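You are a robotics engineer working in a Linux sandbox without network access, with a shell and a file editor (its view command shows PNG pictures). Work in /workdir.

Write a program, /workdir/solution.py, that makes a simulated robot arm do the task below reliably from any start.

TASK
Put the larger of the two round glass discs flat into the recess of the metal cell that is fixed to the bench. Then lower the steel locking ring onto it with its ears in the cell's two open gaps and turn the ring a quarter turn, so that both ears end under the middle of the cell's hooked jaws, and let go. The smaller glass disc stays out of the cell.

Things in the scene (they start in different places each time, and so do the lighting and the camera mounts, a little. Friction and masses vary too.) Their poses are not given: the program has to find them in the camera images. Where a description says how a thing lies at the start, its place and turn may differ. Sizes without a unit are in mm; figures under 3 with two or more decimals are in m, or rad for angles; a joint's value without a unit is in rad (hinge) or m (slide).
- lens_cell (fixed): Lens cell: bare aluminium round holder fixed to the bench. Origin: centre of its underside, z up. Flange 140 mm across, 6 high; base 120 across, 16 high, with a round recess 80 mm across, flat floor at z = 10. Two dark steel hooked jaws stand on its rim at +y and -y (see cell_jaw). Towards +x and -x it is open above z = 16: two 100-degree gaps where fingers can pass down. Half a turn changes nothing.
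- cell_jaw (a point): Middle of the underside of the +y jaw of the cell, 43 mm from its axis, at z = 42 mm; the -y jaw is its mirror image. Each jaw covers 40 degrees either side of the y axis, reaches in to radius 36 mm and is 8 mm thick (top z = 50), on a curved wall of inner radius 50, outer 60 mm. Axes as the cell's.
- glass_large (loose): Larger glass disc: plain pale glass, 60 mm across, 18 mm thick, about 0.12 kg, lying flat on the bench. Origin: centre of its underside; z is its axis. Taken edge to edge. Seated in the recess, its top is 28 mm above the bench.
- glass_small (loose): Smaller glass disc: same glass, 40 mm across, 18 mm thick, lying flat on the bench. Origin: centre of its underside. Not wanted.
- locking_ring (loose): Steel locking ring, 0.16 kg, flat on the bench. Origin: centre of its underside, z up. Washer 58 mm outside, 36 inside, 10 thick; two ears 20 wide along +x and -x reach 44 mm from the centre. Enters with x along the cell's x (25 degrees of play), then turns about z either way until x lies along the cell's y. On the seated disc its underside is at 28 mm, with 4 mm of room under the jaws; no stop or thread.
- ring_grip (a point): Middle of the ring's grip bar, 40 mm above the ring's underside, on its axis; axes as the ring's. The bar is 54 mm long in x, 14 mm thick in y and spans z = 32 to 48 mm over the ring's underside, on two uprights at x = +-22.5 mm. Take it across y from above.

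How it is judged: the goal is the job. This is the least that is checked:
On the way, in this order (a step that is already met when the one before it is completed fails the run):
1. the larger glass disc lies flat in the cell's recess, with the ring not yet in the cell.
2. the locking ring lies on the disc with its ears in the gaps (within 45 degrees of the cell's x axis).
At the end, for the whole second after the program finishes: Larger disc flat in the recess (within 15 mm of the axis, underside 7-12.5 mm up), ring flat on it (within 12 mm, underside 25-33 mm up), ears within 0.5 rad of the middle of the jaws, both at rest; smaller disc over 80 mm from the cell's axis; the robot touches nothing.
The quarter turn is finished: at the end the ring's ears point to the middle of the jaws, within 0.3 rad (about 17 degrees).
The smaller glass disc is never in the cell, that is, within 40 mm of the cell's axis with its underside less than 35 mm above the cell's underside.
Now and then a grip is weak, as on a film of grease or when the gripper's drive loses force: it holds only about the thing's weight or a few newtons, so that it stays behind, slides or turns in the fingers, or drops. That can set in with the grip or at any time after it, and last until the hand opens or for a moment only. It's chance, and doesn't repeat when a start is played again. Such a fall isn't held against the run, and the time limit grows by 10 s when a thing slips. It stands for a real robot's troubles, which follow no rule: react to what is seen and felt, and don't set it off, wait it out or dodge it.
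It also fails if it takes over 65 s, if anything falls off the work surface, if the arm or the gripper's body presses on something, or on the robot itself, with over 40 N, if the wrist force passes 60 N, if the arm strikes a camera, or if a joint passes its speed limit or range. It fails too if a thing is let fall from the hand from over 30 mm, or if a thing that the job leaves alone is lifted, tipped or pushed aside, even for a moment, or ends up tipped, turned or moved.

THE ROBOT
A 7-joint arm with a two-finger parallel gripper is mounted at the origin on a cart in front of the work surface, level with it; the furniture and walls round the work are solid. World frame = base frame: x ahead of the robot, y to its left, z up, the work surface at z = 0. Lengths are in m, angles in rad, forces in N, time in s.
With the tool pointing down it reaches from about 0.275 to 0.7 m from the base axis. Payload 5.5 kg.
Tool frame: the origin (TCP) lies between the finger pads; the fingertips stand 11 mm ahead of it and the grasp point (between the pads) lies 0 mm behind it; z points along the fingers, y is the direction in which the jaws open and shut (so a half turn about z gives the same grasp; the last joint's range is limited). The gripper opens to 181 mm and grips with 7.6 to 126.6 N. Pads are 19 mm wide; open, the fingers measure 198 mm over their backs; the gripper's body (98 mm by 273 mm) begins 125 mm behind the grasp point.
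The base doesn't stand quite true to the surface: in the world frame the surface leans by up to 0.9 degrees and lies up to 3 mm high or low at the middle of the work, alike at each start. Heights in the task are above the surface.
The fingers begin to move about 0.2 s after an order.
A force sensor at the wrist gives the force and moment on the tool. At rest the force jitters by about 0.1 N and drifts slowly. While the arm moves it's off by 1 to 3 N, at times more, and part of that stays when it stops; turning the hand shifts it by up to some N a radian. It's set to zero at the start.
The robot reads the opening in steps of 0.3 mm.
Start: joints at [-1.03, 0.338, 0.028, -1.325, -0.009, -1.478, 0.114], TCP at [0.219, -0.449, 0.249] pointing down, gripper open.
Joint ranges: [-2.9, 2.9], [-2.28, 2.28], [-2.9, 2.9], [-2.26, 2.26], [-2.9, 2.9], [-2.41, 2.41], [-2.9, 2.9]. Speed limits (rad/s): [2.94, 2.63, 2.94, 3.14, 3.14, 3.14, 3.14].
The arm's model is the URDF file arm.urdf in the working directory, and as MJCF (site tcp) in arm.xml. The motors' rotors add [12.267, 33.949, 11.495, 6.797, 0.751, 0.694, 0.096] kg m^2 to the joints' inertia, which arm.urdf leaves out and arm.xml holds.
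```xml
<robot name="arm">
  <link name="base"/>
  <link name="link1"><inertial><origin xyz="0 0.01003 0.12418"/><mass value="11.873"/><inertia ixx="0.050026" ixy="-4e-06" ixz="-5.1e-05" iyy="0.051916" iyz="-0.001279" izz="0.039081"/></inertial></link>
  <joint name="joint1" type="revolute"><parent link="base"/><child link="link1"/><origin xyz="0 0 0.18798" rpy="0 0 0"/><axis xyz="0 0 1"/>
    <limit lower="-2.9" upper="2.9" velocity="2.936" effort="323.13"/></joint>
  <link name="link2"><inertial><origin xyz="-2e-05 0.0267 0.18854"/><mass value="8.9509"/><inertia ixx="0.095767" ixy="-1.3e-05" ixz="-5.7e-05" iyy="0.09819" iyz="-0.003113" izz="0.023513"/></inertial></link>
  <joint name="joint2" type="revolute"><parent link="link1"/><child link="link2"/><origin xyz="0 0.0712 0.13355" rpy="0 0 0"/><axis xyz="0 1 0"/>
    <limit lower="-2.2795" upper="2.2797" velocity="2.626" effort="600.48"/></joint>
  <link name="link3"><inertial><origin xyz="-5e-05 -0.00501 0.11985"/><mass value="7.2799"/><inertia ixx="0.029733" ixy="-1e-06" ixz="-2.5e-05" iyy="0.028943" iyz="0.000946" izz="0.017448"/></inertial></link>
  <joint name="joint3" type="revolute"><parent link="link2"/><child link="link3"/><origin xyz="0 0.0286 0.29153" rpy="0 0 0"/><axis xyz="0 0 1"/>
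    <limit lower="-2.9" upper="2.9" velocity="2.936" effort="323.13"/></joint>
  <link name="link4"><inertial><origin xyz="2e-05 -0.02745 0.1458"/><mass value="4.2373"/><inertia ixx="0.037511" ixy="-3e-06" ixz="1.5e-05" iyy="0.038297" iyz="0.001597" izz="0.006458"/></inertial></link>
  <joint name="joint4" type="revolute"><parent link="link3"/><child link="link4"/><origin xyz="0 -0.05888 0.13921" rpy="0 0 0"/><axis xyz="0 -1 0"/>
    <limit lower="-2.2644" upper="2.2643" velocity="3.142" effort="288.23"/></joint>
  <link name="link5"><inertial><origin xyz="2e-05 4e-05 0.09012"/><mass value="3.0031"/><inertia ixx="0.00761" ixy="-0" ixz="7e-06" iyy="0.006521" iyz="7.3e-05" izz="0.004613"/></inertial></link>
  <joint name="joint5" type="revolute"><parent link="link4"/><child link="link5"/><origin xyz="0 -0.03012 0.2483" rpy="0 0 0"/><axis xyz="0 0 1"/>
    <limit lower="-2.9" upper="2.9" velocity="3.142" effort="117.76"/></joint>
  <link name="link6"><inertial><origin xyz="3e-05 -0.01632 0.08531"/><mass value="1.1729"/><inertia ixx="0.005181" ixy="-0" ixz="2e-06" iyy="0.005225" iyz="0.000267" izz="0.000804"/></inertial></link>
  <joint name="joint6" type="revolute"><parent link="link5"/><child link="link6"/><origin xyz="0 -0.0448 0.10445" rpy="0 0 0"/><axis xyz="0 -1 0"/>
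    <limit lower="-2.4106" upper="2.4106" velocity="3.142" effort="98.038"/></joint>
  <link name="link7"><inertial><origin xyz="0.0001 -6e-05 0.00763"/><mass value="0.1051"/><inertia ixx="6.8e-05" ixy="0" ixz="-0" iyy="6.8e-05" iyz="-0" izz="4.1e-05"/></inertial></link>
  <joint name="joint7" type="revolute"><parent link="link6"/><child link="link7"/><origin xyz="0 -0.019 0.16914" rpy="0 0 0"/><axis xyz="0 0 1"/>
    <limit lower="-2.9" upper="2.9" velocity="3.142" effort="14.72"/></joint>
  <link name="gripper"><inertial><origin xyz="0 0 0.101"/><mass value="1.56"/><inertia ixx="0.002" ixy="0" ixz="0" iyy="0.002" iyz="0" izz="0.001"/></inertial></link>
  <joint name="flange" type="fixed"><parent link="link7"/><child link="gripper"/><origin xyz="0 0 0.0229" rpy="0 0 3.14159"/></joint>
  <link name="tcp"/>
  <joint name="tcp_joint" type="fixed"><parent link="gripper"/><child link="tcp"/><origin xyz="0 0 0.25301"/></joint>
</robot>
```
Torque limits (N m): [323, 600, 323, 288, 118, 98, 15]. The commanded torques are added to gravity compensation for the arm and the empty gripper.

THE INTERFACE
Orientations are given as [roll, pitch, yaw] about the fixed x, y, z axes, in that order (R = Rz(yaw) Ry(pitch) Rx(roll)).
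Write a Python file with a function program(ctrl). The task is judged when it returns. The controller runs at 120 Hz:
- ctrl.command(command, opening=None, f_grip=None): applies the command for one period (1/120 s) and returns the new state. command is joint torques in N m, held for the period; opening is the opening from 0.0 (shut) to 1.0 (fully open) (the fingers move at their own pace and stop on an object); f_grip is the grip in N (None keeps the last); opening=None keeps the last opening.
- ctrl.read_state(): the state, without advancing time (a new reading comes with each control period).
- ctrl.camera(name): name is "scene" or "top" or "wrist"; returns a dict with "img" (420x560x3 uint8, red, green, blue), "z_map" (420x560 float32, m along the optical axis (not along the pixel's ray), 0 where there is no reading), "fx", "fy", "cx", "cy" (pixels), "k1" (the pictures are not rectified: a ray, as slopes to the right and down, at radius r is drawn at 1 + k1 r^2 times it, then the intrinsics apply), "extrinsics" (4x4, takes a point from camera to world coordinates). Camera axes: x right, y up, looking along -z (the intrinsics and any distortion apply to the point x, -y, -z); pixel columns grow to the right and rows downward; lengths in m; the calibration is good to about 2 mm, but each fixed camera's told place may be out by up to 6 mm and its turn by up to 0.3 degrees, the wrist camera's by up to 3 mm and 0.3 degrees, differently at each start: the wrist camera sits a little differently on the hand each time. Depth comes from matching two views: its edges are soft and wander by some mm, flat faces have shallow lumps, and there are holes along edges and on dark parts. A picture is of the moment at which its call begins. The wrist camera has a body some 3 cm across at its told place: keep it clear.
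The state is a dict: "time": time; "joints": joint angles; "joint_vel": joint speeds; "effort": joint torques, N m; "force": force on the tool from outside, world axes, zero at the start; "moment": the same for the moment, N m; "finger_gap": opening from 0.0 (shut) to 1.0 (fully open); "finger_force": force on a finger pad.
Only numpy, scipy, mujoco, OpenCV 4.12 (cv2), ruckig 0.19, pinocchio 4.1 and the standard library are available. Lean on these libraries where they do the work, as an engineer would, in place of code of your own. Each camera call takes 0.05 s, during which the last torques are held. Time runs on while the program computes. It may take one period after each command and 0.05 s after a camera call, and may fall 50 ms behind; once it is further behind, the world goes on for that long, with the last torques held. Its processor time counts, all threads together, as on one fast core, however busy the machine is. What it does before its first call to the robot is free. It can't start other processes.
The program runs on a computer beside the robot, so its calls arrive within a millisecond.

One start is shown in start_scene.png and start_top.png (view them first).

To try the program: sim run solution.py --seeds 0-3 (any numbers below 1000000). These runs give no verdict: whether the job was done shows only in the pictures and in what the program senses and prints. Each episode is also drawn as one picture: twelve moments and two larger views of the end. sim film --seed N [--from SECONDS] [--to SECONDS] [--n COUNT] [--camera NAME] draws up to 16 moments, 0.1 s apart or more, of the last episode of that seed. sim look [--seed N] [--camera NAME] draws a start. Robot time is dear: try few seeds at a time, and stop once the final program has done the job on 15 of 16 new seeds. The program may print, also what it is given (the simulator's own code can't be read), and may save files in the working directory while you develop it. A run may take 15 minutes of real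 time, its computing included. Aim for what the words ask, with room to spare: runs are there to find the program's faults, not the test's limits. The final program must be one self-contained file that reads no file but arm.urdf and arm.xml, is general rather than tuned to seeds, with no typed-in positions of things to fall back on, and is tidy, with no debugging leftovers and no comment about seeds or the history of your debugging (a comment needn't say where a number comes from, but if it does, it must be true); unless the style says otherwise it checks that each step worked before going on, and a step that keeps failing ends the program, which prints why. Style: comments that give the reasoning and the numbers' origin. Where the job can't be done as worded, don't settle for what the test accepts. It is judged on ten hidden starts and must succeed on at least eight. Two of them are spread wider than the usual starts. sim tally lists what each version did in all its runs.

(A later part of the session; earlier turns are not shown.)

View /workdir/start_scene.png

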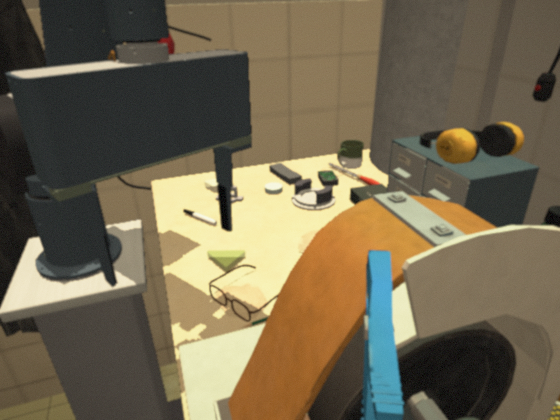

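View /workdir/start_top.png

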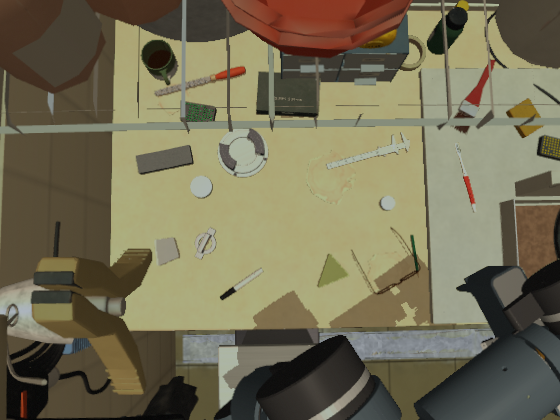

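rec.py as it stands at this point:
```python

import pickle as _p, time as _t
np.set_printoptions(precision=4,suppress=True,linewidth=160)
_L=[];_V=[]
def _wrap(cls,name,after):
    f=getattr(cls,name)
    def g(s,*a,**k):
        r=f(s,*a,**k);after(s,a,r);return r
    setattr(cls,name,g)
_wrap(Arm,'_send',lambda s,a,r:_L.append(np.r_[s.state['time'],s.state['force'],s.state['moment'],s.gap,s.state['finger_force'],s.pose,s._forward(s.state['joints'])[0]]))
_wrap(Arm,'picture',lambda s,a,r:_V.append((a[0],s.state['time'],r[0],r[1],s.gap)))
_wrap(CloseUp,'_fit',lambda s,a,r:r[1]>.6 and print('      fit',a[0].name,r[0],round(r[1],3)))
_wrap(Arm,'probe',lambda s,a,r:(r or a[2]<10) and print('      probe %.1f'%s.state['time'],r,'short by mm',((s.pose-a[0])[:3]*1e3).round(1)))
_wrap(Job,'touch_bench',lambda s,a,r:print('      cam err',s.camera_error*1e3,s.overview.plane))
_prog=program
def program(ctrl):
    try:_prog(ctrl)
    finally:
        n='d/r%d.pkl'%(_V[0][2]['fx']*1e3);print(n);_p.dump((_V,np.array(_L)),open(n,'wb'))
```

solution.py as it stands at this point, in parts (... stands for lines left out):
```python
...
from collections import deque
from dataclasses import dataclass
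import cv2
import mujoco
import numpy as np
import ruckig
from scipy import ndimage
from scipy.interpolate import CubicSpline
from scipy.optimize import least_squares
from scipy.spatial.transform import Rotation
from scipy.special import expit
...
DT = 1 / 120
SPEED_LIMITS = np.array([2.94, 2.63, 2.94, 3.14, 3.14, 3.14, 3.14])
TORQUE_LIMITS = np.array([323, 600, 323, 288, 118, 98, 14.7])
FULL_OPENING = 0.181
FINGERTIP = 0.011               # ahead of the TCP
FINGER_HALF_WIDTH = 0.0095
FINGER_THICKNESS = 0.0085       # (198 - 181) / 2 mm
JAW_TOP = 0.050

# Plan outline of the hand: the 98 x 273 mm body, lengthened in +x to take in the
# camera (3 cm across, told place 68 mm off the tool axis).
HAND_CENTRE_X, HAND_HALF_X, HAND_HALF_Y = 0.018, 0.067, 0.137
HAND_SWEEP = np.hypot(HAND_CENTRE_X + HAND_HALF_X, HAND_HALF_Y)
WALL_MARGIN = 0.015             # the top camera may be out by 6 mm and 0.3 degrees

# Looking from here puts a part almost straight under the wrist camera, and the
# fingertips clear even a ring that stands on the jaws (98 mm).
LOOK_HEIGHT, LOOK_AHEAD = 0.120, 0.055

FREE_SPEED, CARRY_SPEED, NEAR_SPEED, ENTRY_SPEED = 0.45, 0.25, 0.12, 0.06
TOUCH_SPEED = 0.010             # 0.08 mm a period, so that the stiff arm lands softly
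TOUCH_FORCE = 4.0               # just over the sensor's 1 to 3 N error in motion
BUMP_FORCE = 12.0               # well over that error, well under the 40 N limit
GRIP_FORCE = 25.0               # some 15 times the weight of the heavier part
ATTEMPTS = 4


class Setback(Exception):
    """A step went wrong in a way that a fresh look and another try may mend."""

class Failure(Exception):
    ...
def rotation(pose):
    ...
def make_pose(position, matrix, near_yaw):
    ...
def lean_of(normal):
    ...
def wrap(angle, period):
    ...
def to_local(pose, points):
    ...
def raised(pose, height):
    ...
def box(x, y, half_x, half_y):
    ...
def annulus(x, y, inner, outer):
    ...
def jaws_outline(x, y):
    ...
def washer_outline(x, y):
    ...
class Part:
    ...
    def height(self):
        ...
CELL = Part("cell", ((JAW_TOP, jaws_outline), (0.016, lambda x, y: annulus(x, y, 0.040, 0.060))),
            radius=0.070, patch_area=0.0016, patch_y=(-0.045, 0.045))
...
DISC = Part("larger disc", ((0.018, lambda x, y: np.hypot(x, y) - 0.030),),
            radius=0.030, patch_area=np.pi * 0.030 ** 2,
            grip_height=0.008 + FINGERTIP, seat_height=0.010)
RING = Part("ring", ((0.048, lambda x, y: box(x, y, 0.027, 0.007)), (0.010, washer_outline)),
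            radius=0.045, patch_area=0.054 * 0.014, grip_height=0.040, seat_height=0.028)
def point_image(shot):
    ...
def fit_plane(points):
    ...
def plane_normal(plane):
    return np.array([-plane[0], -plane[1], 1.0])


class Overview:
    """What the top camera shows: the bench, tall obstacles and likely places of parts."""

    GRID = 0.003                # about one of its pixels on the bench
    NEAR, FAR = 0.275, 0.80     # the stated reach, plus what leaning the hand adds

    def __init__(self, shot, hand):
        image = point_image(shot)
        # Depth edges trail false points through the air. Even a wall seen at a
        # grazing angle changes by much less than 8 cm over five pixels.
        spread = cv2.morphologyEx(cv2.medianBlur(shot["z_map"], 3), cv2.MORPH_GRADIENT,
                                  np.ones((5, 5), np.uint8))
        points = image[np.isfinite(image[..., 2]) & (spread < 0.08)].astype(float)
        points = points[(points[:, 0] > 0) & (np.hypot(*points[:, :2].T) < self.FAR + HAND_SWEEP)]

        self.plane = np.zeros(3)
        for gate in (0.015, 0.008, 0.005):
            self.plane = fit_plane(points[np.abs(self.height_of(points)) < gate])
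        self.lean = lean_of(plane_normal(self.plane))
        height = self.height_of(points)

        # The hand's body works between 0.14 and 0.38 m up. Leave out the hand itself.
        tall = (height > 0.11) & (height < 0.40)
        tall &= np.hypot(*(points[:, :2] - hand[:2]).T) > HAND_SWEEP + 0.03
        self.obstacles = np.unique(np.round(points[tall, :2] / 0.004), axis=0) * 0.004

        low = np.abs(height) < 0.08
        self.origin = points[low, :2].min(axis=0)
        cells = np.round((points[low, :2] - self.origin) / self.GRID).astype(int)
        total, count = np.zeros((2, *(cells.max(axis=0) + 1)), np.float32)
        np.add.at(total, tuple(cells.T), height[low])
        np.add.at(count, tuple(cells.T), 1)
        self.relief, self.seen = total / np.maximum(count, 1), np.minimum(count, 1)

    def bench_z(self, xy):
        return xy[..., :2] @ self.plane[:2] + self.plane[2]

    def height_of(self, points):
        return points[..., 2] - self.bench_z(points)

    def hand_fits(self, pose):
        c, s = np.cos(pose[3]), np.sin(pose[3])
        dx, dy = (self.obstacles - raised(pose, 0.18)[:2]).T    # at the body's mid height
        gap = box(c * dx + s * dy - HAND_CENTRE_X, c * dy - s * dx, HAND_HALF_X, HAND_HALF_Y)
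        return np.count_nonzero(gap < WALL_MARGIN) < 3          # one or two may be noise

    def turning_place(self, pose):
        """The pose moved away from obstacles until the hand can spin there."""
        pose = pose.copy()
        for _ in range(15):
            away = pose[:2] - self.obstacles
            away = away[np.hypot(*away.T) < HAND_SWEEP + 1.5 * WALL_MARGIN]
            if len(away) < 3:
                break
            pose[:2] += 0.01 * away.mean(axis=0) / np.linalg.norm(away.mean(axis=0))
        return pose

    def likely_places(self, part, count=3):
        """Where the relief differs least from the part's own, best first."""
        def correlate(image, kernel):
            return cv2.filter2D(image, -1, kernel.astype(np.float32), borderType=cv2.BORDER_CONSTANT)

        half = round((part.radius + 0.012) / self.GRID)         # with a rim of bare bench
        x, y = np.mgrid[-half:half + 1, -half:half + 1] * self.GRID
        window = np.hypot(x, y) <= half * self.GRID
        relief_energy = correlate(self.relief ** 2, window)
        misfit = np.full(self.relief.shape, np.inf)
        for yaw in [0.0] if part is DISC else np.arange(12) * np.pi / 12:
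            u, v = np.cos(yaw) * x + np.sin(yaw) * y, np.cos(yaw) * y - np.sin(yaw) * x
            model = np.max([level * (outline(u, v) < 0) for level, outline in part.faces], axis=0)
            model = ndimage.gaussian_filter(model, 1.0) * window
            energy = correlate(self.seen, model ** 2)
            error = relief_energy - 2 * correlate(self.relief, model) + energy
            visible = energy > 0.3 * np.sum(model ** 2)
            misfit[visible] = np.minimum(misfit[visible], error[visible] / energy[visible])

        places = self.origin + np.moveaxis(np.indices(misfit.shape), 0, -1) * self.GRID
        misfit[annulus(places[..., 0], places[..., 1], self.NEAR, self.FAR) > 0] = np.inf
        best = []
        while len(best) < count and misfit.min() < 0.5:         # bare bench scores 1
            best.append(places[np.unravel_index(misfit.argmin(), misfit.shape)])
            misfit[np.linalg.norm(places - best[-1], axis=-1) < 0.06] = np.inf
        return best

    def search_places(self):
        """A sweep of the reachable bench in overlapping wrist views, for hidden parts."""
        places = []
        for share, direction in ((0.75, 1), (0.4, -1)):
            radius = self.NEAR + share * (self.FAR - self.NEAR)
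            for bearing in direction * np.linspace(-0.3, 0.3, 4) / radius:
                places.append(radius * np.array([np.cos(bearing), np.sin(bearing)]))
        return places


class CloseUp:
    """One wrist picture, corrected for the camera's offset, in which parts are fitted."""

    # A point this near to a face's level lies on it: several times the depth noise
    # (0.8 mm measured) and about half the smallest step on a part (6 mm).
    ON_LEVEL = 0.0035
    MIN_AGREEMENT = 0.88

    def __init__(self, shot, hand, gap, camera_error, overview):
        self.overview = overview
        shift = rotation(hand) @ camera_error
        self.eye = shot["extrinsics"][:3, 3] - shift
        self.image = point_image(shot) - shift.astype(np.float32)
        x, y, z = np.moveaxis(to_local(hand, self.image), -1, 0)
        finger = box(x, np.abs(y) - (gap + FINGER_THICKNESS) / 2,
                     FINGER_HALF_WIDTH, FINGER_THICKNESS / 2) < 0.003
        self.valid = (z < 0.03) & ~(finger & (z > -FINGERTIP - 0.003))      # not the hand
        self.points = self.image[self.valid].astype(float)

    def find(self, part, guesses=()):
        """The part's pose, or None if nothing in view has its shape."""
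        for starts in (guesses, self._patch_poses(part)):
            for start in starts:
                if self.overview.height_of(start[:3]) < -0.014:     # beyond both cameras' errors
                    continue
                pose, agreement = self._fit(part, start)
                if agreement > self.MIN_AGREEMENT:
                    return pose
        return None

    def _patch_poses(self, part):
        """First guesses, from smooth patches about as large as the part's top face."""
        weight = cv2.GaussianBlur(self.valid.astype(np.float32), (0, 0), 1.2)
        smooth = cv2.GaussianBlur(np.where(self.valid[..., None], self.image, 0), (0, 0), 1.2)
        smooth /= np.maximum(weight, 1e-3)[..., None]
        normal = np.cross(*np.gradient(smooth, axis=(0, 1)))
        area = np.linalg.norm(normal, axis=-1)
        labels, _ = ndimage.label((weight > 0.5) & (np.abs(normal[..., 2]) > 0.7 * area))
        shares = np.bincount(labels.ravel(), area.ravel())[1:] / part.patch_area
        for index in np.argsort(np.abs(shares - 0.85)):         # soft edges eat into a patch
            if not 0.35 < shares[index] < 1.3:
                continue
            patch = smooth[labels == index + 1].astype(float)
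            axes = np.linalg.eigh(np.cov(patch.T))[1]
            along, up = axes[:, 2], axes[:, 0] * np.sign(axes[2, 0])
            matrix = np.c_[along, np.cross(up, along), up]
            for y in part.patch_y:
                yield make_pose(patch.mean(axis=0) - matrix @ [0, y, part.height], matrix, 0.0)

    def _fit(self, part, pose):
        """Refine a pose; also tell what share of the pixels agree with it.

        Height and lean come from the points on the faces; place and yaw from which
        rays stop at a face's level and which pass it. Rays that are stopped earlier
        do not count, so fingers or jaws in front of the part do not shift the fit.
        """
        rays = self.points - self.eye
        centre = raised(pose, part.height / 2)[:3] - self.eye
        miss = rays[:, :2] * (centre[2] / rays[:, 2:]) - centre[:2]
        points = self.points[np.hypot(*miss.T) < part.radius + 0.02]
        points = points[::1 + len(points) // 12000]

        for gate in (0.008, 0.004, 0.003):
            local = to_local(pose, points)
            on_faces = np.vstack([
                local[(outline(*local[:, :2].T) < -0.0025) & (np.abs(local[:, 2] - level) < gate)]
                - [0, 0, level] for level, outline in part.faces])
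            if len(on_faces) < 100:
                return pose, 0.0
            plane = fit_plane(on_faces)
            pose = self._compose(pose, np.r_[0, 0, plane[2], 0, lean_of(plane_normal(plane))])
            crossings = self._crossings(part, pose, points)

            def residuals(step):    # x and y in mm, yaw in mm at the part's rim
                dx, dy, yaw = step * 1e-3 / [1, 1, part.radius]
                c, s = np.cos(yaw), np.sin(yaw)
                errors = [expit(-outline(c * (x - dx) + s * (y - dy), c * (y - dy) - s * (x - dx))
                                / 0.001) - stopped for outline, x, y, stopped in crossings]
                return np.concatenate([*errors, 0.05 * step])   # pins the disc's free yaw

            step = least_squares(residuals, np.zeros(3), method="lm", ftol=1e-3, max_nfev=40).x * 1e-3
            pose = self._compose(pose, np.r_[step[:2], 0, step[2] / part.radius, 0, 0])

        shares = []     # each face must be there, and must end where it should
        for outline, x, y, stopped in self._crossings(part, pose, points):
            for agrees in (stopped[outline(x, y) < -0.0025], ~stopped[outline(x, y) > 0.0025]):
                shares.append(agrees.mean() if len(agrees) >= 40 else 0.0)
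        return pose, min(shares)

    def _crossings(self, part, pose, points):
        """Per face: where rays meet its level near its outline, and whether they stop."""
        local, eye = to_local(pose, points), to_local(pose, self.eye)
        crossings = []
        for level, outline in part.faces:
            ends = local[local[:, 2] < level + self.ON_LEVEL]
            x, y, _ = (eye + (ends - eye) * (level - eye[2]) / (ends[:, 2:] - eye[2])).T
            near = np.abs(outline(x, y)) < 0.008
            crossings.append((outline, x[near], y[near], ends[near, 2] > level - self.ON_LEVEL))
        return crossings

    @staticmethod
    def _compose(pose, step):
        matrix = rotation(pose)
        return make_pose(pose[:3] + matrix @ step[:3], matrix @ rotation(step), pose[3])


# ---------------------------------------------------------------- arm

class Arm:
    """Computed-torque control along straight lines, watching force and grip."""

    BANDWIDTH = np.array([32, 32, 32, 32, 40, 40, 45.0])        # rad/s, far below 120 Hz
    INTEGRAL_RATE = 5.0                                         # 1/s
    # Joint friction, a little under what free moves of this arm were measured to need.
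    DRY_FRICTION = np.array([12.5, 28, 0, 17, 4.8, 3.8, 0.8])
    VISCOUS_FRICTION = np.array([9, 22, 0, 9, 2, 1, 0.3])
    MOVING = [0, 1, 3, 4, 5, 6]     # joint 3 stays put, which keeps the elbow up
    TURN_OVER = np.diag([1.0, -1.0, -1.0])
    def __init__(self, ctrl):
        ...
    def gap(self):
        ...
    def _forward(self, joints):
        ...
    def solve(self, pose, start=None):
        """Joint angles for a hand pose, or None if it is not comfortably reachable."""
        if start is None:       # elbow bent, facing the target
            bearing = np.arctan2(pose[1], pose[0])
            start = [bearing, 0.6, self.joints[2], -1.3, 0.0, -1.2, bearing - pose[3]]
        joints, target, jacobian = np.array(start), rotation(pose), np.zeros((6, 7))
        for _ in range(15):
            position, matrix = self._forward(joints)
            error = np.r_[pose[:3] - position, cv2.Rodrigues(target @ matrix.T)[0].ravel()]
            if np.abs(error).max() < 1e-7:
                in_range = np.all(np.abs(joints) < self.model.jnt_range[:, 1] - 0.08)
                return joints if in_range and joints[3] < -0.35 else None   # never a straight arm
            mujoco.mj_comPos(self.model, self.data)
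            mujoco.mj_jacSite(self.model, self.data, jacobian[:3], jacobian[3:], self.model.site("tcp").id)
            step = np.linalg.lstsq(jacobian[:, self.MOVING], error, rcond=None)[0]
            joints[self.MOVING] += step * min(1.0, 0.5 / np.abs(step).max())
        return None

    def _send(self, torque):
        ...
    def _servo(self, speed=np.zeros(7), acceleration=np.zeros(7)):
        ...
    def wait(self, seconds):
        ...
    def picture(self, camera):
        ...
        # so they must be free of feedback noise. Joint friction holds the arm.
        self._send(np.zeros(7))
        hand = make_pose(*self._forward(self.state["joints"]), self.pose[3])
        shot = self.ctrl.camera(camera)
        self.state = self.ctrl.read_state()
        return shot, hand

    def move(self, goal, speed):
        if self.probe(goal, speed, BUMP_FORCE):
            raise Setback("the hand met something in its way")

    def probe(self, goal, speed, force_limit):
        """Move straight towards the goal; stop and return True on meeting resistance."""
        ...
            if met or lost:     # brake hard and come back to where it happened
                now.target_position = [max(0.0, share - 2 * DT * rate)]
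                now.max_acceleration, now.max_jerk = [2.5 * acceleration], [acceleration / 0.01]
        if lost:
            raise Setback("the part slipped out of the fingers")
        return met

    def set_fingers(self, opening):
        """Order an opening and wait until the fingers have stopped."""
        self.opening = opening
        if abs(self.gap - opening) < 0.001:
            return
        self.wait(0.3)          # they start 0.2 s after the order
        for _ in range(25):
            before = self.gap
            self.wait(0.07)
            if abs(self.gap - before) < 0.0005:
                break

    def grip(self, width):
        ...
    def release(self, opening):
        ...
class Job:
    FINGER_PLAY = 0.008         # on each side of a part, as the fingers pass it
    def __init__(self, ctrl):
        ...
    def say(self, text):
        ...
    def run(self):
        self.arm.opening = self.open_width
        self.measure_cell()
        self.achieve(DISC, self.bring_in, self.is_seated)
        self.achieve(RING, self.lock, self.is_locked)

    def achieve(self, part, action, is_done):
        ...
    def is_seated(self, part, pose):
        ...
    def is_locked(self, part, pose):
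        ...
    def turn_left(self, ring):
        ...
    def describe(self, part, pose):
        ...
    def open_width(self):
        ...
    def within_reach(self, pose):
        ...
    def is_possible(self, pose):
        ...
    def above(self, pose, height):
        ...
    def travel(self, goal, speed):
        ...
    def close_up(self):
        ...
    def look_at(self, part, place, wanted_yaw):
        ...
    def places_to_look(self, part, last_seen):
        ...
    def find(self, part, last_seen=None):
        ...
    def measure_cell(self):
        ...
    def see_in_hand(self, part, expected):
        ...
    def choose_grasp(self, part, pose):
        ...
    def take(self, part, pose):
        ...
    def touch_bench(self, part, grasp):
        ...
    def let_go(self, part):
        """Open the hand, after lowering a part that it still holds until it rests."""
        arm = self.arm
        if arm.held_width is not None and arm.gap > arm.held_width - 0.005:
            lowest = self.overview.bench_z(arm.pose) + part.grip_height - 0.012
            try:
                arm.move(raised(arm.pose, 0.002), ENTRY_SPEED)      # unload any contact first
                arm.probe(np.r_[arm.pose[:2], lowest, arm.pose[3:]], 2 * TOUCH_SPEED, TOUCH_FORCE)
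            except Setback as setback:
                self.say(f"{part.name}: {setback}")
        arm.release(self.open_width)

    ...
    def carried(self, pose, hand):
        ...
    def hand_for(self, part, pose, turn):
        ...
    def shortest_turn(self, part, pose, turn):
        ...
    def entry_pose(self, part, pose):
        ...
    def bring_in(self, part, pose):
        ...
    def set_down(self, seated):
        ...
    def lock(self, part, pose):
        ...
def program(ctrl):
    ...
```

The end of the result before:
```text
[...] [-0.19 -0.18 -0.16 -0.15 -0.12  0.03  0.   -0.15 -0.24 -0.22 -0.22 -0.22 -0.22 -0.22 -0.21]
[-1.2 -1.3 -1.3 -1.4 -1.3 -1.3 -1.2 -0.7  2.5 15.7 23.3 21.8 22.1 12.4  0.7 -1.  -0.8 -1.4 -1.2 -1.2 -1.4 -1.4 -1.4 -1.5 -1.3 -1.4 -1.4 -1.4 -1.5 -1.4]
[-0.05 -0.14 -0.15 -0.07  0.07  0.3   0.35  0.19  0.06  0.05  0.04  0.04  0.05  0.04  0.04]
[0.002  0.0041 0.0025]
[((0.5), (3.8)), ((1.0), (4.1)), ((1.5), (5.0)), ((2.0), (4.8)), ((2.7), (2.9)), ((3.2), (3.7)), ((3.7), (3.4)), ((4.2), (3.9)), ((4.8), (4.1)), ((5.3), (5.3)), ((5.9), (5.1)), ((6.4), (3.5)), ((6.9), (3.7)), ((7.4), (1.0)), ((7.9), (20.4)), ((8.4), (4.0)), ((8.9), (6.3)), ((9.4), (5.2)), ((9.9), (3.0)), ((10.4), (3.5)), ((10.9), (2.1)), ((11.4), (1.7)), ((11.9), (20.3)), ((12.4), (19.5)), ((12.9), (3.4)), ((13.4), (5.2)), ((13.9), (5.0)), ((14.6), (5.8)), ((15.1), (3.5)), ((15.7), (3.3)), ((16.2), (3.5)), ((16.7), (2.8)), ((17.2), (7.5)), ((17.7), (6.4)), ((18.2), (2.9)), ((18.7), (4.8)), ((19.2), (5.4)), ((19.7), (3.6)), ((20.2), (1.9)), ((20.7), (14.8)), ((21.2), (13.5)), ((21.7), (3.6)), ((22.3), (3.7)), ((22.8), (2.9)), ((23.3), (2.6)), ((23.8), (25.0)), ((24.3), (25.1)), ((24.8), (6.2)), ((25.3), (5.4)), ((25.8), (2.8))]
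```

```bash
cd /workdir; sed -n '1,/^A=np.vstack/p' t2.py > t3.py; cat >> t3.py <<'E'
print(cloud(D['scene'])[80:100:6,548],A[np.linalg.norm(A-[.71,-.245,.753],axis=1)<.15])
a.MOVING=[0,1,3,4,5,6];a.model.jnt_range[4,1]=4
for q3 in (.8,1.1,1.4,1.7):
  for p in [(.35,0,.02),(.35,0,.12),(.4,0,.12),(.45,0,.12),(.42,.33,.12),(.42,-.38,.12),(.64,.33,.12),(.64,.33,.02),(.74,0,.12),(.76,0,.02)]:
    b=np.arctan2(p[1],p[0])
    q=a.solve(np.r_[p,np.pi/2,0,0],[b-.6,.7,q3,-1.3,2.6,1.3,b+1.8])
    if q is None: print(q3,p,None);continue
    k=skel(q);d,i=T.query(k);print(q3,p,q.round(2),a.data.xpos[4].round(2),k[25].round(2),k[26].round(2),d.min().round(3),d.argmin(),A[i[d.argmin()]].round(2))
E
python t3.py
```

```text
[[ 1.0574 -0.2882  0.4156]
 [ 1.05   -0.2978  0.404 ]
 [ 1.0529 -0.2992  0.3909]
 [ 1.0516 -0.304   0.3785]] [[ 0.7103 -0.2449  0.753 ]]
0.8 (0.35, 0, 0.02) None
0.8 (0.35, 0, 0.12) None
0.8 (0.4, 0, 0.12) [-0.87  0.09  0.8  -2.05  3.07  1.04  1.54] [ 0.1  -0.02  0.75] [ 0.4  -0.12  0.57] [0.1  0.09 0.75] 0.235 2 [-0.05  0.24  0.49]
0.8 (0.45, 0, 0.12) [-0.79  0.24  0.8  -1.88  2.95  1.1   1.65] [ 0.14 -0.06  0.73] [ 0.46 -0.12  0.57] [0.14 0.05 0.75] 0.246 1 [-0.05  0.24  0.49]
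0.8 (0.42, 0.33, 0.12) [-0.01  0.46  0.8  -1.59  2.8   1.24  2.43] [0.23 0.06 0.69] [0.51 0.25 0.57] [0.16 0.13 0.72] 0.08 18 [0.44 0.4  0.46]
0.8 (0.42, -0.38, 0.12) [-1.36  0.54  0.8  -1.46  2.75  1.3   1.04] [ 0.11 -0.24  0.67] [ 0.36 -0.49  0.57] [ 0.17 -0.16  0.71] 0.256 25 [ 0.39 -0.68  0.41]
0.8 (0.64, 0.33, 0.12) [ 0.13  0.95  0.8  -0.63  2.51  1.7   2.14] [0.37 0.11 0.54] [0.71 0.23 0.56] [0.31 0.18 0.6 ] 0.108 24 [0.63 0.44 0.13]
0.8 (0.64, 0.33, 0.02) [ 0.08  1.02  0.8  -0.83  2.48  1.49  2.21] [0.38 0.09 0.51] [0.71 0.23 0.47] [0.34 0.16 0.58] 0.111 29 [0.73 0.44 0.24]
0.8 (0.74, 0, 0.12) [-0.28  1.04  0.8  -0.42  2.46  1.8   1.6 ] [ 0.39 -0.05  0.51] [ 0.74 -0.12  0.56] [0.38 0.03 0.57] 0.065 27 [ 0.87 -0.04  0.16]
0.8 (0.76, 0, 0.02) [-0.29  1.15  0.8  -0.49  2.43  1.64  1.63] [ 0.41 -0.06  0.46] [ 0.77 -0.12  0.47] [0.4  0.02 0.53] 0.037 28 [ 0.87 -0.04  0.17]
1.1 (0.35, 0, 0.02) None
1.1 (0.35, 0, 0.12) None
1.1 (0.4, 0, 0.12) [-1.12  0.06  1.1  -2.09  3.08  1.03  1.58] [ 0.1  -0.04  0.75] [ 0.4  -0.12  0.57] [0.1  0.07 0.75] 0.251 2 [-0.05  0.24  0.49]
1.1 (0.45, 0, 0.12) [-1.    0.26  1.1  -1.91  2.89  1.12  1.77] [ 0.15 -0.1   0.72] [ 0.47 -0.12  0.57] [0.14 0.01 0.75] 0.265 1 [-0.05  0.24  0.49]
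1.1 (0.42, 0.33, 0.12) [-0.18  0.52  1.1  -1.61  2.67  1.31  2.57] [0.27 0.03 0.67] [0.52 0.26 0.57] [0.19 0.09 0.72] 0.079 18 [0.44 0.4  0.46]
1.1 (0.42, -0.38, 0.12) [-1.52  0.61  1.1  -1.48  2.6   1.38  1.18] [ 0.09 -0.28  0.65] [ 0.37 -0.49  0.57] [ 0.13 -0.2   0.7 ] 0.248 25 [ 0.39 -0.68  0.41]
1.1 (0.64, 0.33, 0.12) [ 0.03  0.98  1.1  -0.67  2.28  1.77  2.21] [0.38 0.09 0.52] [0.71 0.23 0.56] [0.33 0.13 0.6 ] 0.108 24 [0.63 0.44 0.13]
1.1 (0.64, 0.33, 0.02) [-0.02  1.07  1.1  -0.86  2.25  1.58  2.29] [0.4  0.06 0.48] [0.72 0.24 0.47] [0.36 0.11 0.57] 0.111 29 [0.73 0.44 0.24]
1.1 (0.74, 0, 0.12) [-0.36  1.04  1.1  -0.48  2.22  1.84  1.65] [ 0.4  -0.07  0.49] [ 0.75 -0.12  0.56] [ 0.37 -0.01  0.58] 0.065 27 [ 0.87 -0.04  0.16]
1.1 (0.76, 0, 0.02) [-0.37  1.16  1.1  -0.54  2.17  1.7   1.68] [ 0.41 -0.08  0.44] [ 0.77 -0.12  0.46] [ 0.4  -0.02  0.53] 0.037 28 [ 0.87 -0.04  0.17]
1.4 (0.35, 0, 0.02) None
1.4 (0.35, 0, 0.12) None
1.4 (0.4, 0, 0.12) [-1.36  0.03  1.4  -2.12  3.11  1.02  1.62] [ 0.1  -0.05  0.75] [ 0.41 -0.12  0.57] [0.1  0.06 0.75] 0.266 2 [-0.05  0.24  0.49]
1.4 (0.45, 0, 0.12) [-1.17  0.34  1.4  -1.92  2.77  1.19  1.94] [ 0.16 -0.15  0.71] [ 0.49 -0.12  0.57] [ 0.14 -0.05  0.74] 0.276 0 [-0.08  0.25  0.4 ]
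1.4 (0.42, 0.33, 0.12) [-0.3   0.64  1.4  -1.61  2.5   1.43  2.73] [ 0.32 -0.    0.63] [0.53 0.28 0.57] [0.24 0.04 0.7 ] 0.078 18 [0.44 0.4  0.46]
1.4 (0.42, -0.38, 0.12) [-1.63  0.73  1.4  -1.49  2.42  1.52  1.33] [ 0.07 -0.34  0.6 ] [ 0.39 -0.5   0.57] [ 0.09 -0.26  0.68] 0.243 25 [ 0.39 -0.68  0.41]
1.4 (0.64, 0.33, 0.12) [-0.04  1.04  1.4  -0.71  2.05  1.86  2.26] [0.4  0.07 0.49] [0.72 0.23 0.56] [0.35 0.09 0.58] 0.108 24 [0.63 0.44 0.13]
1.4 (0.64, 0.33, 0.02) [-0.1   1.15  1.4  -0.89  2.    1.71  2.35] [0.42 0.05 0.44] [0.73 0.24 0.46] [0.38 0.07 0.54] 0.111 29 [0.73 0.44 0.24]
1.4 (0.74, 0, 0.12) [-0.44  1.08  1.4  -0.53  1.97  1.91  1.69] [ 0.41 -0.09  0.47] [ 0.75 -0.12  0.56] [ 0.37 -0.05  0.57] 0.065 27 [ 0.87 -0.04  0.16]
1.4 (0.76, 0, 0.02) [-0.45  1.21  1.4  -0.59  1.91  1.78  1.71] [ 0.42 -0.1   0.42] [ 0.78 -0.12  0.46] [ 0.39 -0.07  0.52] 0.037 28 [ 0.87 -0.04  0.17]
1.7 (0.35, 0, 0.02) None
1.7 (0.35, 0, 0.12) None
1.7 (0.4, 0, 0.12) [-1.61 -0.01  1.7  -2.13  3.16  1.01  1.65] [ 0.11 -0.06  0.75] [ 0.41 -0.12  0.57] [0.1  0.05 0.75] 0.279 2 [-0.05  0.24  0.49]
1.7 (0.45, 0, 0.12) [-1.23  0.57  1.7  -1.9   2.56  1.37  2.19] [ 0.19 -0.23  0.65] [ 0.52 -0.1   0.57] [ 0.15 -0.15  0.71] 0.28 0 [-0.08  0.25  0.4 ]
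1.7 (0.42, 0.33, 0.12) None
1.7 (0.42, -0.38, 0.12) [-1.68  0.93  1.7  -1.48  2.21  1.73  1.47] [ 0.06 -0.39  0.53] [ 0.41 -0.5   0.56] [ 0.06 -0.32  0.62] 0.241 25 [ 0.39 -0.68  0.41]
1.7 (0.64, 0.33, 0.12) [-0.09  1.13  1.7  -0.73  1.79  1.98  2.28] [0.42 0.07 0.45] [0.72 0.24 0.56] [0.38 0.06 0.55] 0.108 24 [0.63 0.44 0.13]
1.7 (0.64, 0.33, 0.02) [-0.15  1.27  1.7  -0.91  1.74  1.86  2.37] [0.44 0.04 0.39] [0.73 0.24 0.46] [0.41 0.03 0.5 ] 0.111 29 [0.73 0.44 0.24]
1.7 (0.74, 0, 0.12) [-0.5   1.14  1.7  -0.57  1.71  2.    1.7 ] [ 0.42 -0.1   0.45] [ 0.76 -0.12  0.56] [ 0.37 -0.09  0.55] 0.065 27 [ 0.87 -0.04  0.16]
1.7 (0.76, 0, 0.02) [-0.5   1.28  1.7  -0.63  1.64  1.88  1.72] [ 0.43 -0.11  0.39] [ 0.78 -0.12  0.46] [ 0.39 -0.11  0.49] 0.037 28 [ 0.87 -0.04  0.17]
```

```bash
cd /workdir; cat > ed.py <<'E'
s=open('solution.py').read()
def rep(a,b):
    global s
    assert s.count(a)==1,a
    s=s.replace(a,b);open('solution.py','w').write(s)
def between(a,b,new):
    i=s.index(a);j=s.index(b,i);rep(s[i:j],new)
E
python - <<'E'
from ed import *
rep("[12.5, 28, 0, 17,","[12.5, 28, 12.5, 17,")
rep("[9, 22, 0, 9,","[9, 22, 9, 9,")
rep('''    MOVING = [0, 1, 3, 4, 5, 6]     # joint 3 stays put, which keeps the elbow up
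''','''    # The posture for the work: wrist flipped, tool down, 0.5 m ahead and 0.2 m up.
    # Joint 5 stays as it is here, short of its stop, which leans the elbow to the right.
    READY = np.array([-0.9, 0.43, 1.2, -1.55, 2.78, 1.45, 1.6])
    MOVING = [0, 1, 2, 3, 5, 6]
''')
rep('''        if start is None:       # elbow bent, facing the target
            bearing = np.arctan2(pose[1], pose[0])
            start = [bearing, 0.6, self.joints[2], -1.3, 0.0, -1.2, bearing - pose[3]]
''','''        if start is None:
            bearing = np.arctan2(pose[1], pose[0])
            start = np.r_[self.READY[0] + bearing, self.READY[1:6], bearing + np.pi - pose[3]]
''')
between("    def move(self, goal, speed):","    def set_fingers",'''    def flip_wrist(self):
        """Go from the start posture to the one for the work.

        At the start the housing of joint 6 sticks out about 0.15 m to the left of the
        tool, where it would strike the wall beside the bench. Flipped, it is on the
        open side. The tool swings outwards as it flips, so face the bench first.
        """
        for goal in (np.r_[0.0, self.joints[1:6], self.READY[6]], self.READY):
            tool_travel = 0.45 * np.linalg.norm((goal - self.joints)[:6])   # tool's length
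            path = CubicSpline([0, 1], [self.joints, goal])
            if self._follow(path, tool_travel, 2 * FREE_SPEED, bump_force(2 * FREE_SPEED))[1]:
                raise Failure("the hand met something while the wrist was being flipped")
        self.pose = make_pose(*self._forward(self.joints), np.pi - self.joints[6])

    def move(self, goal, speed):
        if self.probe(goal, speed, bump_force(speed)):
            raise Setback("the hand met something in its way")

    def probe(self, goal, speed, force_limit):
        """Move straight towards the goal; stop and return True on meeting resistance."""
        start, change = self.pose, goal - self.pose
        # Turning counts as the travel of a point at the radius of the ring's ears.
        length = max(np.linalg.norm(change[:3]), RING.radius * np.linalg.norm(change[3:]))
        if length < 1e-4:
            return False
        knots = np.linspace(0, 1, 4 + int(length / 0.025))
        solutions = [self.joints]
        for share in knots[1:]:
            solutions.append(self.solve(start + share * change, solutions[-1]))
            if solutions[-1] is None:
                raise Setback("the way leads out of the arm's reach")
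        share, met = self._follow(CubicSpline(knots, solutions), length, speed, force_limit)
        self.pose = start + share * change
        if self.has_lost_part():
            raise Setback("it slipped out of the fingers")
        return met

    def _follow(self, path, length, speed, force_limit):
        """Run along a joint path; return the share covered and whether it met resistance."""
        slopes = np.abs(path(path.x, 1)).max(axis=0) + 1e-9
        # At most 1.5 m/s^2 and 6 rad/s^2, and 65 % of each joint's speed limit.
        timer, now, then = ruckig.Ruckig(1, DT), ruckig.InputParameter(1), ruckig.OutputParameter(1)
        acceleration = min(min(1.5, 12 * speed) / length, 6.0 / slopes.max())
        now.current_position, now.target_position = [0.0], [1.0]
        now.max_velocity = [min(speed / length, np.min(0.65 * SPEED_LIMITS / slopes))]
        now.max_acceleration, now.max_jerk = [acceleration], [acceleration / 0.08]

        # The sensor's error changes slowly, and a contact of this stiff arm quickly,
        # so the force is compared with that of a quarter of a second before.
        forces = deque([self.state["force"]], maxlen=round(0.25 / DT))
        met = braking = False
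        result = ruckig.Result.Working
        while result == ruckig.Result.Working:
            result = timer.update(now, then)
            then.pass_to_input(now)
            share, rate = then.new_position[0], then.new_velocity[0]
            self.joints, slope = path(share), path(share, 1)
            self._servo(slope * rate, slope * then.new_acceleration[0] + path(share, 2) * rate ** 2)
            if braking:
                continue
            met = np.linalg.norm(self.state["force"] - forces[0]) > force_limit
            forces.append(self.state["force"])
            braking = met or self.has_lost_part()
            if braking:         # hard, and come back to just before where it happened
                now.target_position = [max(0.0, share - 2 * DT * rate)]
                now.max_acceleration, now.max_jerk = [2 * acceleration], [acceleration / 0.01]
        return share, met

    def has_lost_part(self):
        return self.held_width is not None and self.gap < self.held_width - 0.005

''')
rep("arm.held_width is not None and arm.gap > arm.held_width - 0.005","arm.held_width is not None and not arm.has_lost_part()")
rep("TOUCH_SPEED = 0.010             # 0.08 mm","TOUCH_SPEED = 0.006             # 0.05 mm")
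rep("BUMP_FORCE = 12.0               # well over that error, well under the 40 N limit\n","")
rep('''class Arm:
''','''def bump_force(speed):
    """What counts as a collision: twice or more the sensor's swings in free moves."""
    return 10.0 + 25.0 * speed


class Arm:
''')
rep('''        return np.count_nonzero(gap < WALL_MARGIN) < 3          # one or two may be noise
''','''        return np.count_nonzero(gap < WALL_MARGIN) < 3          # one or two may be noise
''')
E
sed -n '1,/^A=np.vstack/p' t2.py > t3.py; cat >> t3.py <<'E'
qa=np.r_[0,q0[1:6],a.READY[6]]
for q in np.vstack([np.linspace(q0,qa,4),np.linspace(qa,a.READY,12)]):
    k=skel(q);d,i=T.query(k);print(k[24].round(2),k.max(0).round(2),d.min().round(3),d.argmin(),A[i[d.argmin()]].round(2))
for z in (.02,.12):
  print(z,[(round(r,2),sum(a.solve(np.r_[r,0,z,y,0,0]) is not None for y in np.arange(-1,7.3,.2))) for r in np.arange(.34,.8,.02).tolist()])
a._forward(q0);M=a.data.xmat[1].reshape(3,3)
for n in ('top','scene'):
  P=cloud(D[n]).reshape(-1,3);P=P[(np.hypot(P[:,0],P[:,1])<.3)&(P[:,2]>.2)&(P[:,2]<.42)&(P[:,0]>.03)]@M
  if len(P):print(n,np.percentile(P[:,1],[50,90,97,99.5]),np.percentile(np.hypot(P[:,0],P[:,1]),[90,97,99.5]))
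E
python t3.py
```

```text
[ 0.22 -0.45  0.25] [0.32 0.04 0.73] 0.228 27 [ 0.25 -0.68  0.2 ]
[ 0.36 -0.35  0.25] [0.45 0.06 0.73] 0.244 0 [-0.08  0.25  0.4 ]
[ 0.45 -0.21  0.25] [0.55 0.09 0.73] 0.216 26 [0.27 0.29 0.72]
[ 0.5  -0.04  0.25] [0.6  0.15 0.73] 0.188 2 [-0.05  0.24  0.49]
[ 0.5  -0.04  0.25] [0.6  0.15 0.73] 0.188 2 [-0.05  0.24  0.49]
[0.61 0.08 0.25] [0.71 0.14 0.73] 0.194 26 [0.27 0.29 0.72]
[0.72 0.17 0.3 ] [0.81 0.2  0.73] 0.198 30 [1.   0.16 0.29]
[0.81 0.21 0.38] [0.89 0.26 0.73] 0.116 30 [1.   0.18 0.44]
[0.89 0.19 0.45] [0.95 0.27 0.73] 0.06 30 [1.   0.13 0.48]
[0.95 0.12 0.49] [0.98 0.21 0.73] 0.061 24 [1.   0.13 0.48]
[0.97 0.03 0.48] [0.97 0.12 0.73] 0.046 27 [1.01 0.13 0.49]
[ 0.95 -0.05  0.43] [0.97 0.07 0.73] 0.068 27 [1.03 0.06 0.48]
[ 0.88 -0.1   0.34] [0.94 0.06 0.73] 0.058 30 [ 0.87 -0.17  0.25]
[ 0.78 -0.09  0.25] [0.86 0.05 0.73] 0.081 27 [ 0.89 -0.05  0.21]
[ 0.66 -0.04  0.19] [0.75 0.05 0.73] 0.127 27 [ 0.87 -0.04  0.2 ]
[0.51 0.03 0.19] [0.61 0.06 0.73] 0.239 25 [ 0.71 -0.24  0.75]
0.02 [(0.34, 0), (0.36, 0), (0.38, 0), (0.4, 29), (0.42, 29), (0.44, 28), (0.46, 28), (0.48, 28), (0.5, 28), (0.52, 28), (0.54, 28), (0.56, 28), (0.58, 28), (0.6, 28), (0.62, 28), (0.64, 28), (0.66, 28), (0.68, 28), (0.7, 29), (0.72, 29), (0.74, 28), (0.76, 28), (0.78, 0)]
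0.12 [(0.34, 0), (0.36, 28), (0.38, 28), (0.4, 28), (0.42, 29), (0.44, 28), (0.46, 28), (0.48, 28), (0.5, 29), (0.52, 28), (0.54, 28), (0.56, 28), (0.58, 28), (0.6, 28), (0.62, 28), (0.64, 28), (0.66, 28), (0.68, 29), (0.7, 29), (0.72, 28), (0.74, 0), (0.76, 0), (0.78, 0)]
top [0.1244 0.1536 0.1734 0.2441] [0.2498 0.2523 0.2855]
scene [0.0065 0.1514 0.1873 0.2451] [0.2548 0.2706 0.2869]
```

```bash
cd /workdir; python - <<'E'
from ed import *
rep("READY = np.array([-0.9, 0.43, 1.2, -1.55, 2.78, 1.45, 1.6])\n","READY = np.array([-0.9, 0.43, 1.2, -1.55, 2.82, 1.45, 1.6])\n    HALF_FLIPPED = np.array([-0.8, -0.1, 0.6, -1.9, 1.4, 0.0, 0.85])\n")
rep("[:, 1] - 0.08)","[:, 1] - 0.04)")
between("        open side. The tool swings","        self.pose = make_pose(*self._forward(self.joints), np.pi",'''        open side. Half way the tool points outwards, so the arm draws back meanwhile,
        which keeps the fingers well short of the back wall.
        """
        path = CubicSpline([0, 0.5, 1], [self.joints, self.HALF_FLIPPED, self.READY])
        track = [self._forward(joints)[0] for joints in path(np.linspace(0, 1, 10))]
        length = np.linalg.norm(np.diff(track, axis=0), axis=1).sum()
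        if self._follow(path, length, FREE_SPEED, bump_force(FREE_SPEED))[1]:
            raise Failure("the hand met something while the wrist was being flipped")
''')
between("    def hand_fits","    def turning_place",'''    def hand_fits(self, pose):
        """Whether the hand's body keeps clear of the obstacles and of the arm's shoulder."""
        def gap(places):
            c, s = np.cos(pose[3]), np.sin(pose[3])
            dx, dy = (places - raised(pose, 0.18)[:2]).T        # at the body's mid height
            return box(c * dx + s * dy - HAND_CENTRE_X, c * dy - s * dx, HAND_HALF_X, HAND_HALF_Y)

        return (np.count_nonzero(gap(self.obstacles) < WALL_MARGIN) < 3     # fewer may be noise
                and gap(np.zeros(2)) > SHOULDER_RADIUS)

''')
rep("WALL_MARGIN = 0.015 ","SHOULDER_RADIUS = 0.21          # about the base axis, estimated from the depth pictures\nWALL_MARGIN = 0.015 ")
rep("        self.measure_cell()\n","        self.arm.flip_wrist()\n        self.measure_cell()\n")
E
sed -i 's/^for q in np.vstack.*/for q in S.CubicSpline([0,.5,1],[q0,a.HALF_FLIPPED,a.READY])(np.linspace(0,1,13)):/' t3.py; python t3.py
sed -i "s/_V\[0\]\[2\]\['fx'\]\*1e3/_V[0][2]['extrinsics'][0,3]*1e5/" rec.py
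```

```text
[ 0.22 -0.45  0.25] [0.32 0.04 0.73] 0.228 27 [ 0.25 -0.68  0.2 ]
[ 0.39 -0.38  0.27] [0.48 0.04 0.75] 0.256 27 [ 0.27 -0.68  0.25]
[ 0.54 -0.3   0.32] [0.61 0.07 0.75] 0.238 2 [-0.05  0.24  0.49]
[ 0.64 -0.23  0.38] [0.7  0.11 0.75] 0.218 2 [-0.05  0.24  0.49]
[ 0.71 -0.18  0.44] [0.75 0.13 0.75] 0.192 31 [ 0.71 -0.24  0.75]
[ 0.74 -0.16  0.49] [0.77 0.15 0.75] 0.168 31 [ 0.71 -0.24  0.75]
[ 0.76 -0.16  0.5 ] [0.77 0.15 0.75] 0.169 31 [ 0.71 -0.24  0.75]
[ 0.76 -0.18  0.48] [0.77 0.15 0.75] 0.196 2 [-0.05  0.24  0.49]
[ 0.74 -0.2   0.42] [0.77 0.13 0.75] 0.18 27 [ 0.87 -0.17  0.25]
[ 0.7  -0.19  0.34] [0.76 0.11 0.75] 0.152 27 [ 0.87 -0.15  0.25]
[ 0.65 -0.14  0.26] [0.72 0.07 0.75] 0.159 27 [ 0.87 -0.07  0.2 ]
[ 0.58 -0.06  0.2 ] [0.67 0.05 0.75] 0.203 27 [ 0.87 -0.05  0.2 ]
[0.51 0.05 0.19] [0.61 0.07 0.73] 0.241 25 [ 0.71 -0.24  0.75]
0.02 [(0.34, 0), (0.36, 0), (0.38, 29), (0.4, 29), (0.42, 28), (0.44, 28), (0.46, 28), (0.48, 28), (0.5, 28), (0.52, 28), (0.54, 28), (0.56, 28), (0.58, 28), (0.6, 29), (0.62, 29), (0.64, 29), (0.66, 29), (0.68, 29), (0.7, 29), (0.72, 29), (0.74, 29), (0.76, 28), (0.78, 0)]
0.12 [(0.34, 29), (0.36, 28), (0.38, 29), (0.4, 29), (0.42, 28), (0.44, 28), (0.46, 29), (0.48, 29), (0.5, 29), (0.52, 28), (0.54, 28), (0.56, 28), (0.58, 28), (0.6, 29), (0.62, 29), (0.64, 29), (0.66, 29), (0.68, 29), (0.7, 29), (0.72, 28), (0.74, 0), (0.76, 0), (0.78, 0)]
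top [0.1244 0.1536 0.1734 0.2441] [0.2498 0.2523 0.2855]
scene [0.0065 0.1514 0.1873 0.2451] [0.2548 0.2706 0.2869]
```

```bash
cd /workdir; cat solution.py rec.py > dbg.py; sim run dbg.py --seeds 0; sim run dbg.py --seeds 3-4
```

```text
seed 0: ran (32.92 s, 0.67 s of it while the program computed)
  peaks (forces smoothed over 0.04 s; joint_speed as a share of its limit): {'wrist_N': 9.4, 'joint_speed': 0.65}
  printed:
          fit cell [ 0.6084 -0.0112  0.002   2.6651 -0.001  -0.0096] 0.956
          fit cell [ 0.6091 -0.0099  0.002   2.6653 -0.0054 -0.0141] 0.953
      6.7 s  cell at x 0.608, y -0.010
          fit larger disc [ 0.6373  0.3182  0.002   2.9369 -0.0001 -0.0166] 1.0
          probe 12.3 True short by mm [-0.1 -0.   8.1]
          cam err [-0.8572  0.16    1.86  ] [ 0.0129  0.0005 -0.0082]
          fit larger disc [ 0.6077 -0.0107  0.0644  2.5332 -0.0003 -0.017 ] 0.997
          probe 17.3 True short by mm [-0. -0.  3.]
          fit larger disc [ 0.6089 -0.0098  0.01   -1.1142 -0.0033 -0.012 ] 0.963
     19.1 s  larger disc: 0.8 mm from the cell's axis, 9.9 mm up, leaning 0.2 deg
          fit ring [ 0.4303  0.1885 -0.0025  1.9619 -0.0037 -0.012 ] 0.991
          fit ring [ 0.6074 -0.0107  0.0731  2.6613  0.0043 -0.0143] 0.999
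          probe 26.6 True short by mm [-0.   0.   3.1]
          fit ring [ 0.6086 -0.0101  0.0281  2.6612  0.0016 -0.0102] 0.976
     27.3 s  ring: 0.6 mm from the cell's axis, 27.9 mm up, leaning 0.2 deg, ears 89.8 deg from mid-jaw
          probe 29.9 True short by mm [-0.   0.   2.8]
          fit ring [ 0.6082 -0.01    0.0281 -2.0419  0.001  -0.0145] 0.962
     31.5 s  ring: 0.4 mm from the cell's axis, 27.9 mm up, leaning 0.1 deg, ears 0.3 deg from mid-jaw
     31.5 s  done: the disc is seated and the ring is locked
    d/r37184.pkl
seed 0 drawn, picture: /workdir/pics/film_5_0.png
1 run
seed 3: ran (30.61 s, 0.35 s of it while the program computed)
  peaks (forces smoothed over 0.04 s; joint_speed as a share of its limit): {'wrist_N': 18.81, 'joint_speed': 0.65}
  printed:
          fit cell [ 0.5806 -0.0405  0.0021 -3.056  -0.0017 -0.0108] 0.955
          fit cell [ 0.5815 -0.0421  0.0022 -3.0601 -0.0026 -0.0151] 0.961
      6.3 s  cell at x 0.582, y -0.041
          fit larger disc [ 0.5201  0.0823  0.0011  0.3548 -0.0032 -0.0179] 1.0
          probe 10.7 True short by mm [-0.1  0.   7.7]
          cam err [0.7722 0.7505 2.31  ] [ 0.0129 -0.0033 -0.0084]
          fit larger disc [ 0.5808 -0.0411  0.0642  1.2965  0.0017 -0.0121] 0.998
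          probe 15.2 True short by mm [-0.   0.   3.1]
          fit larger disc [ 0.5821 -0.0404  0.0098  0.3164  0.002  -0.014 ] 0.97
     17.0 s  larger disc: 0.9 mm from the cell's axis, 10.0 mm up, leaning 0.3 deg
          fit ring [ 0.6036 -0.2936  0.0003  1.6876 -0.0016 -0.0143] 0.992
          fit ring [ 0.5814 -0.0404  0.0728  0.1024 -0.0055 -0.0154] 0.998
          probe 24.3 True short by mm [-0.   0.   3.1]
          fit ring [ 0.581  -0.041   0.0279  0.0635 -0.0023 -0.0143] 0.962
     25.0 s  ring: 0.2 mm from the cell's axis, 28.1 mm up, leaning 0.1 deg, ears 88.9 deg from mid-jaw
          probe 27.6 True short by mm [-0.  -0.   2.8]
          fit ring [ 0.5818 -0.0407  0.0278  1.6387 -0.0029 -0.0135] 0.963
     29.2 s  ring: 0.7 mm from the cell's axis, 28.0 mm up, leaning 0.0 deg, ears 0.9 deg from mid-jaw
     29.2 s  done: the disc is seated and the ring is locked
    d/r37289.pkl
seed 4: ran (37.96 s, 0.58 s of it while the program computed)
  peaks (forces smoothed over 0.04 s; joint_speed as a share of its limit): {'wrist_N': 17.33, 'joint_speed': 0.64}
  printed:
          fit cell [ 0.6251 -0.0141 -0.0003  2.7257 -0.0007 -0.0132] 0.949
          fit cell [ 0.6249 -0.0164 -0.0002  2.7329 -0.0007 -0.0121] 0.948
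      6.6 s  cell at x 0.626, y -0.015
          fit larger disc [ 0.6113 -0.3018 -0.0001  1.7288 -0.0029 -0.0179] 1.0
          probe 10.9 True short by mm [-0.1 -0.  10.7]
          probe 11.1 True short by mm [ 0.1  0.  -7.9]
     11.1 s  larger disc: the hand met something in its way
          fit larger disc [ 0.6114 -0.3018  0.0006  2.6535 -0.0024 -0.0142] 0.997
     12.3 s  larger disc: 286.8 mm from the cell's axis, 0.6 mm up, leaning 0.2 deg
          fit larger disc [ 0.6254 -0.015   0.0641  3.0994  0.0013 -0.017 ] 0.995
          probe 18.4 True short by mm [-0.  -0.   2.9]
          fit larger disc [ 0.6263 -0.0154  0.0104  2.8869  0.0016 -0.0157] 0.969
     20.2 s  larger disc: 0.7 mm from the cell's axis, 10.0 mm up, leaning 0.2 deg
          fit ring [ 0.5312  0.3074 -0.0012 -2.0453 -0.0033 -0.0144] 0.99
     24.0 s  ring: it slipped out of the fingers
          fit ring [ 0.5325  0.3083 -0.0012 -2.0388 -0.0016 -0.0151] 0.994
     25.7 s  ring: 336.8 mm from the cell's axis, -0.8 mm up, leaning 0.2 deg, ears 3.2 deg from mid-jaw
          fit ring [ 0.6256 -0.0148  0.0733 -3.5275  0.0007 -0.0093] 0.999
          probe 31.7 True short by mm [-0. -0.  3.]
          fit ring [ 0.625  -0.0158  0.0283 -3.5707  0.0001 -0.0144] 0.967
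     32.4 s  ring: 0.6 mm from the cell's axis, 27.9 mm up, leaning 0.2 deg, ears 89.0 deg from mid-jaw
          probe 35.0 True short by mm [-0.  -0.   2.8]
          fit ring [ 0.6254 -0.0154  0.0284 -1.9912 -0.0008 -0.011 ] 0.968
     36.5 s  ring: 0.1 mm from the cell's axis, 28.0 mm up, leaning 0.1 deg, ears 0.5 deg from mid-jaw
     36.5 s  done: the disc is seated and the ring is locked
    d/r37391.pkl
seed 3 drawn, picture: /workdir/pics/film_7_3.png
seed 4 drawn, picture: /workdir/pics/film_7_4.png
2 run
```

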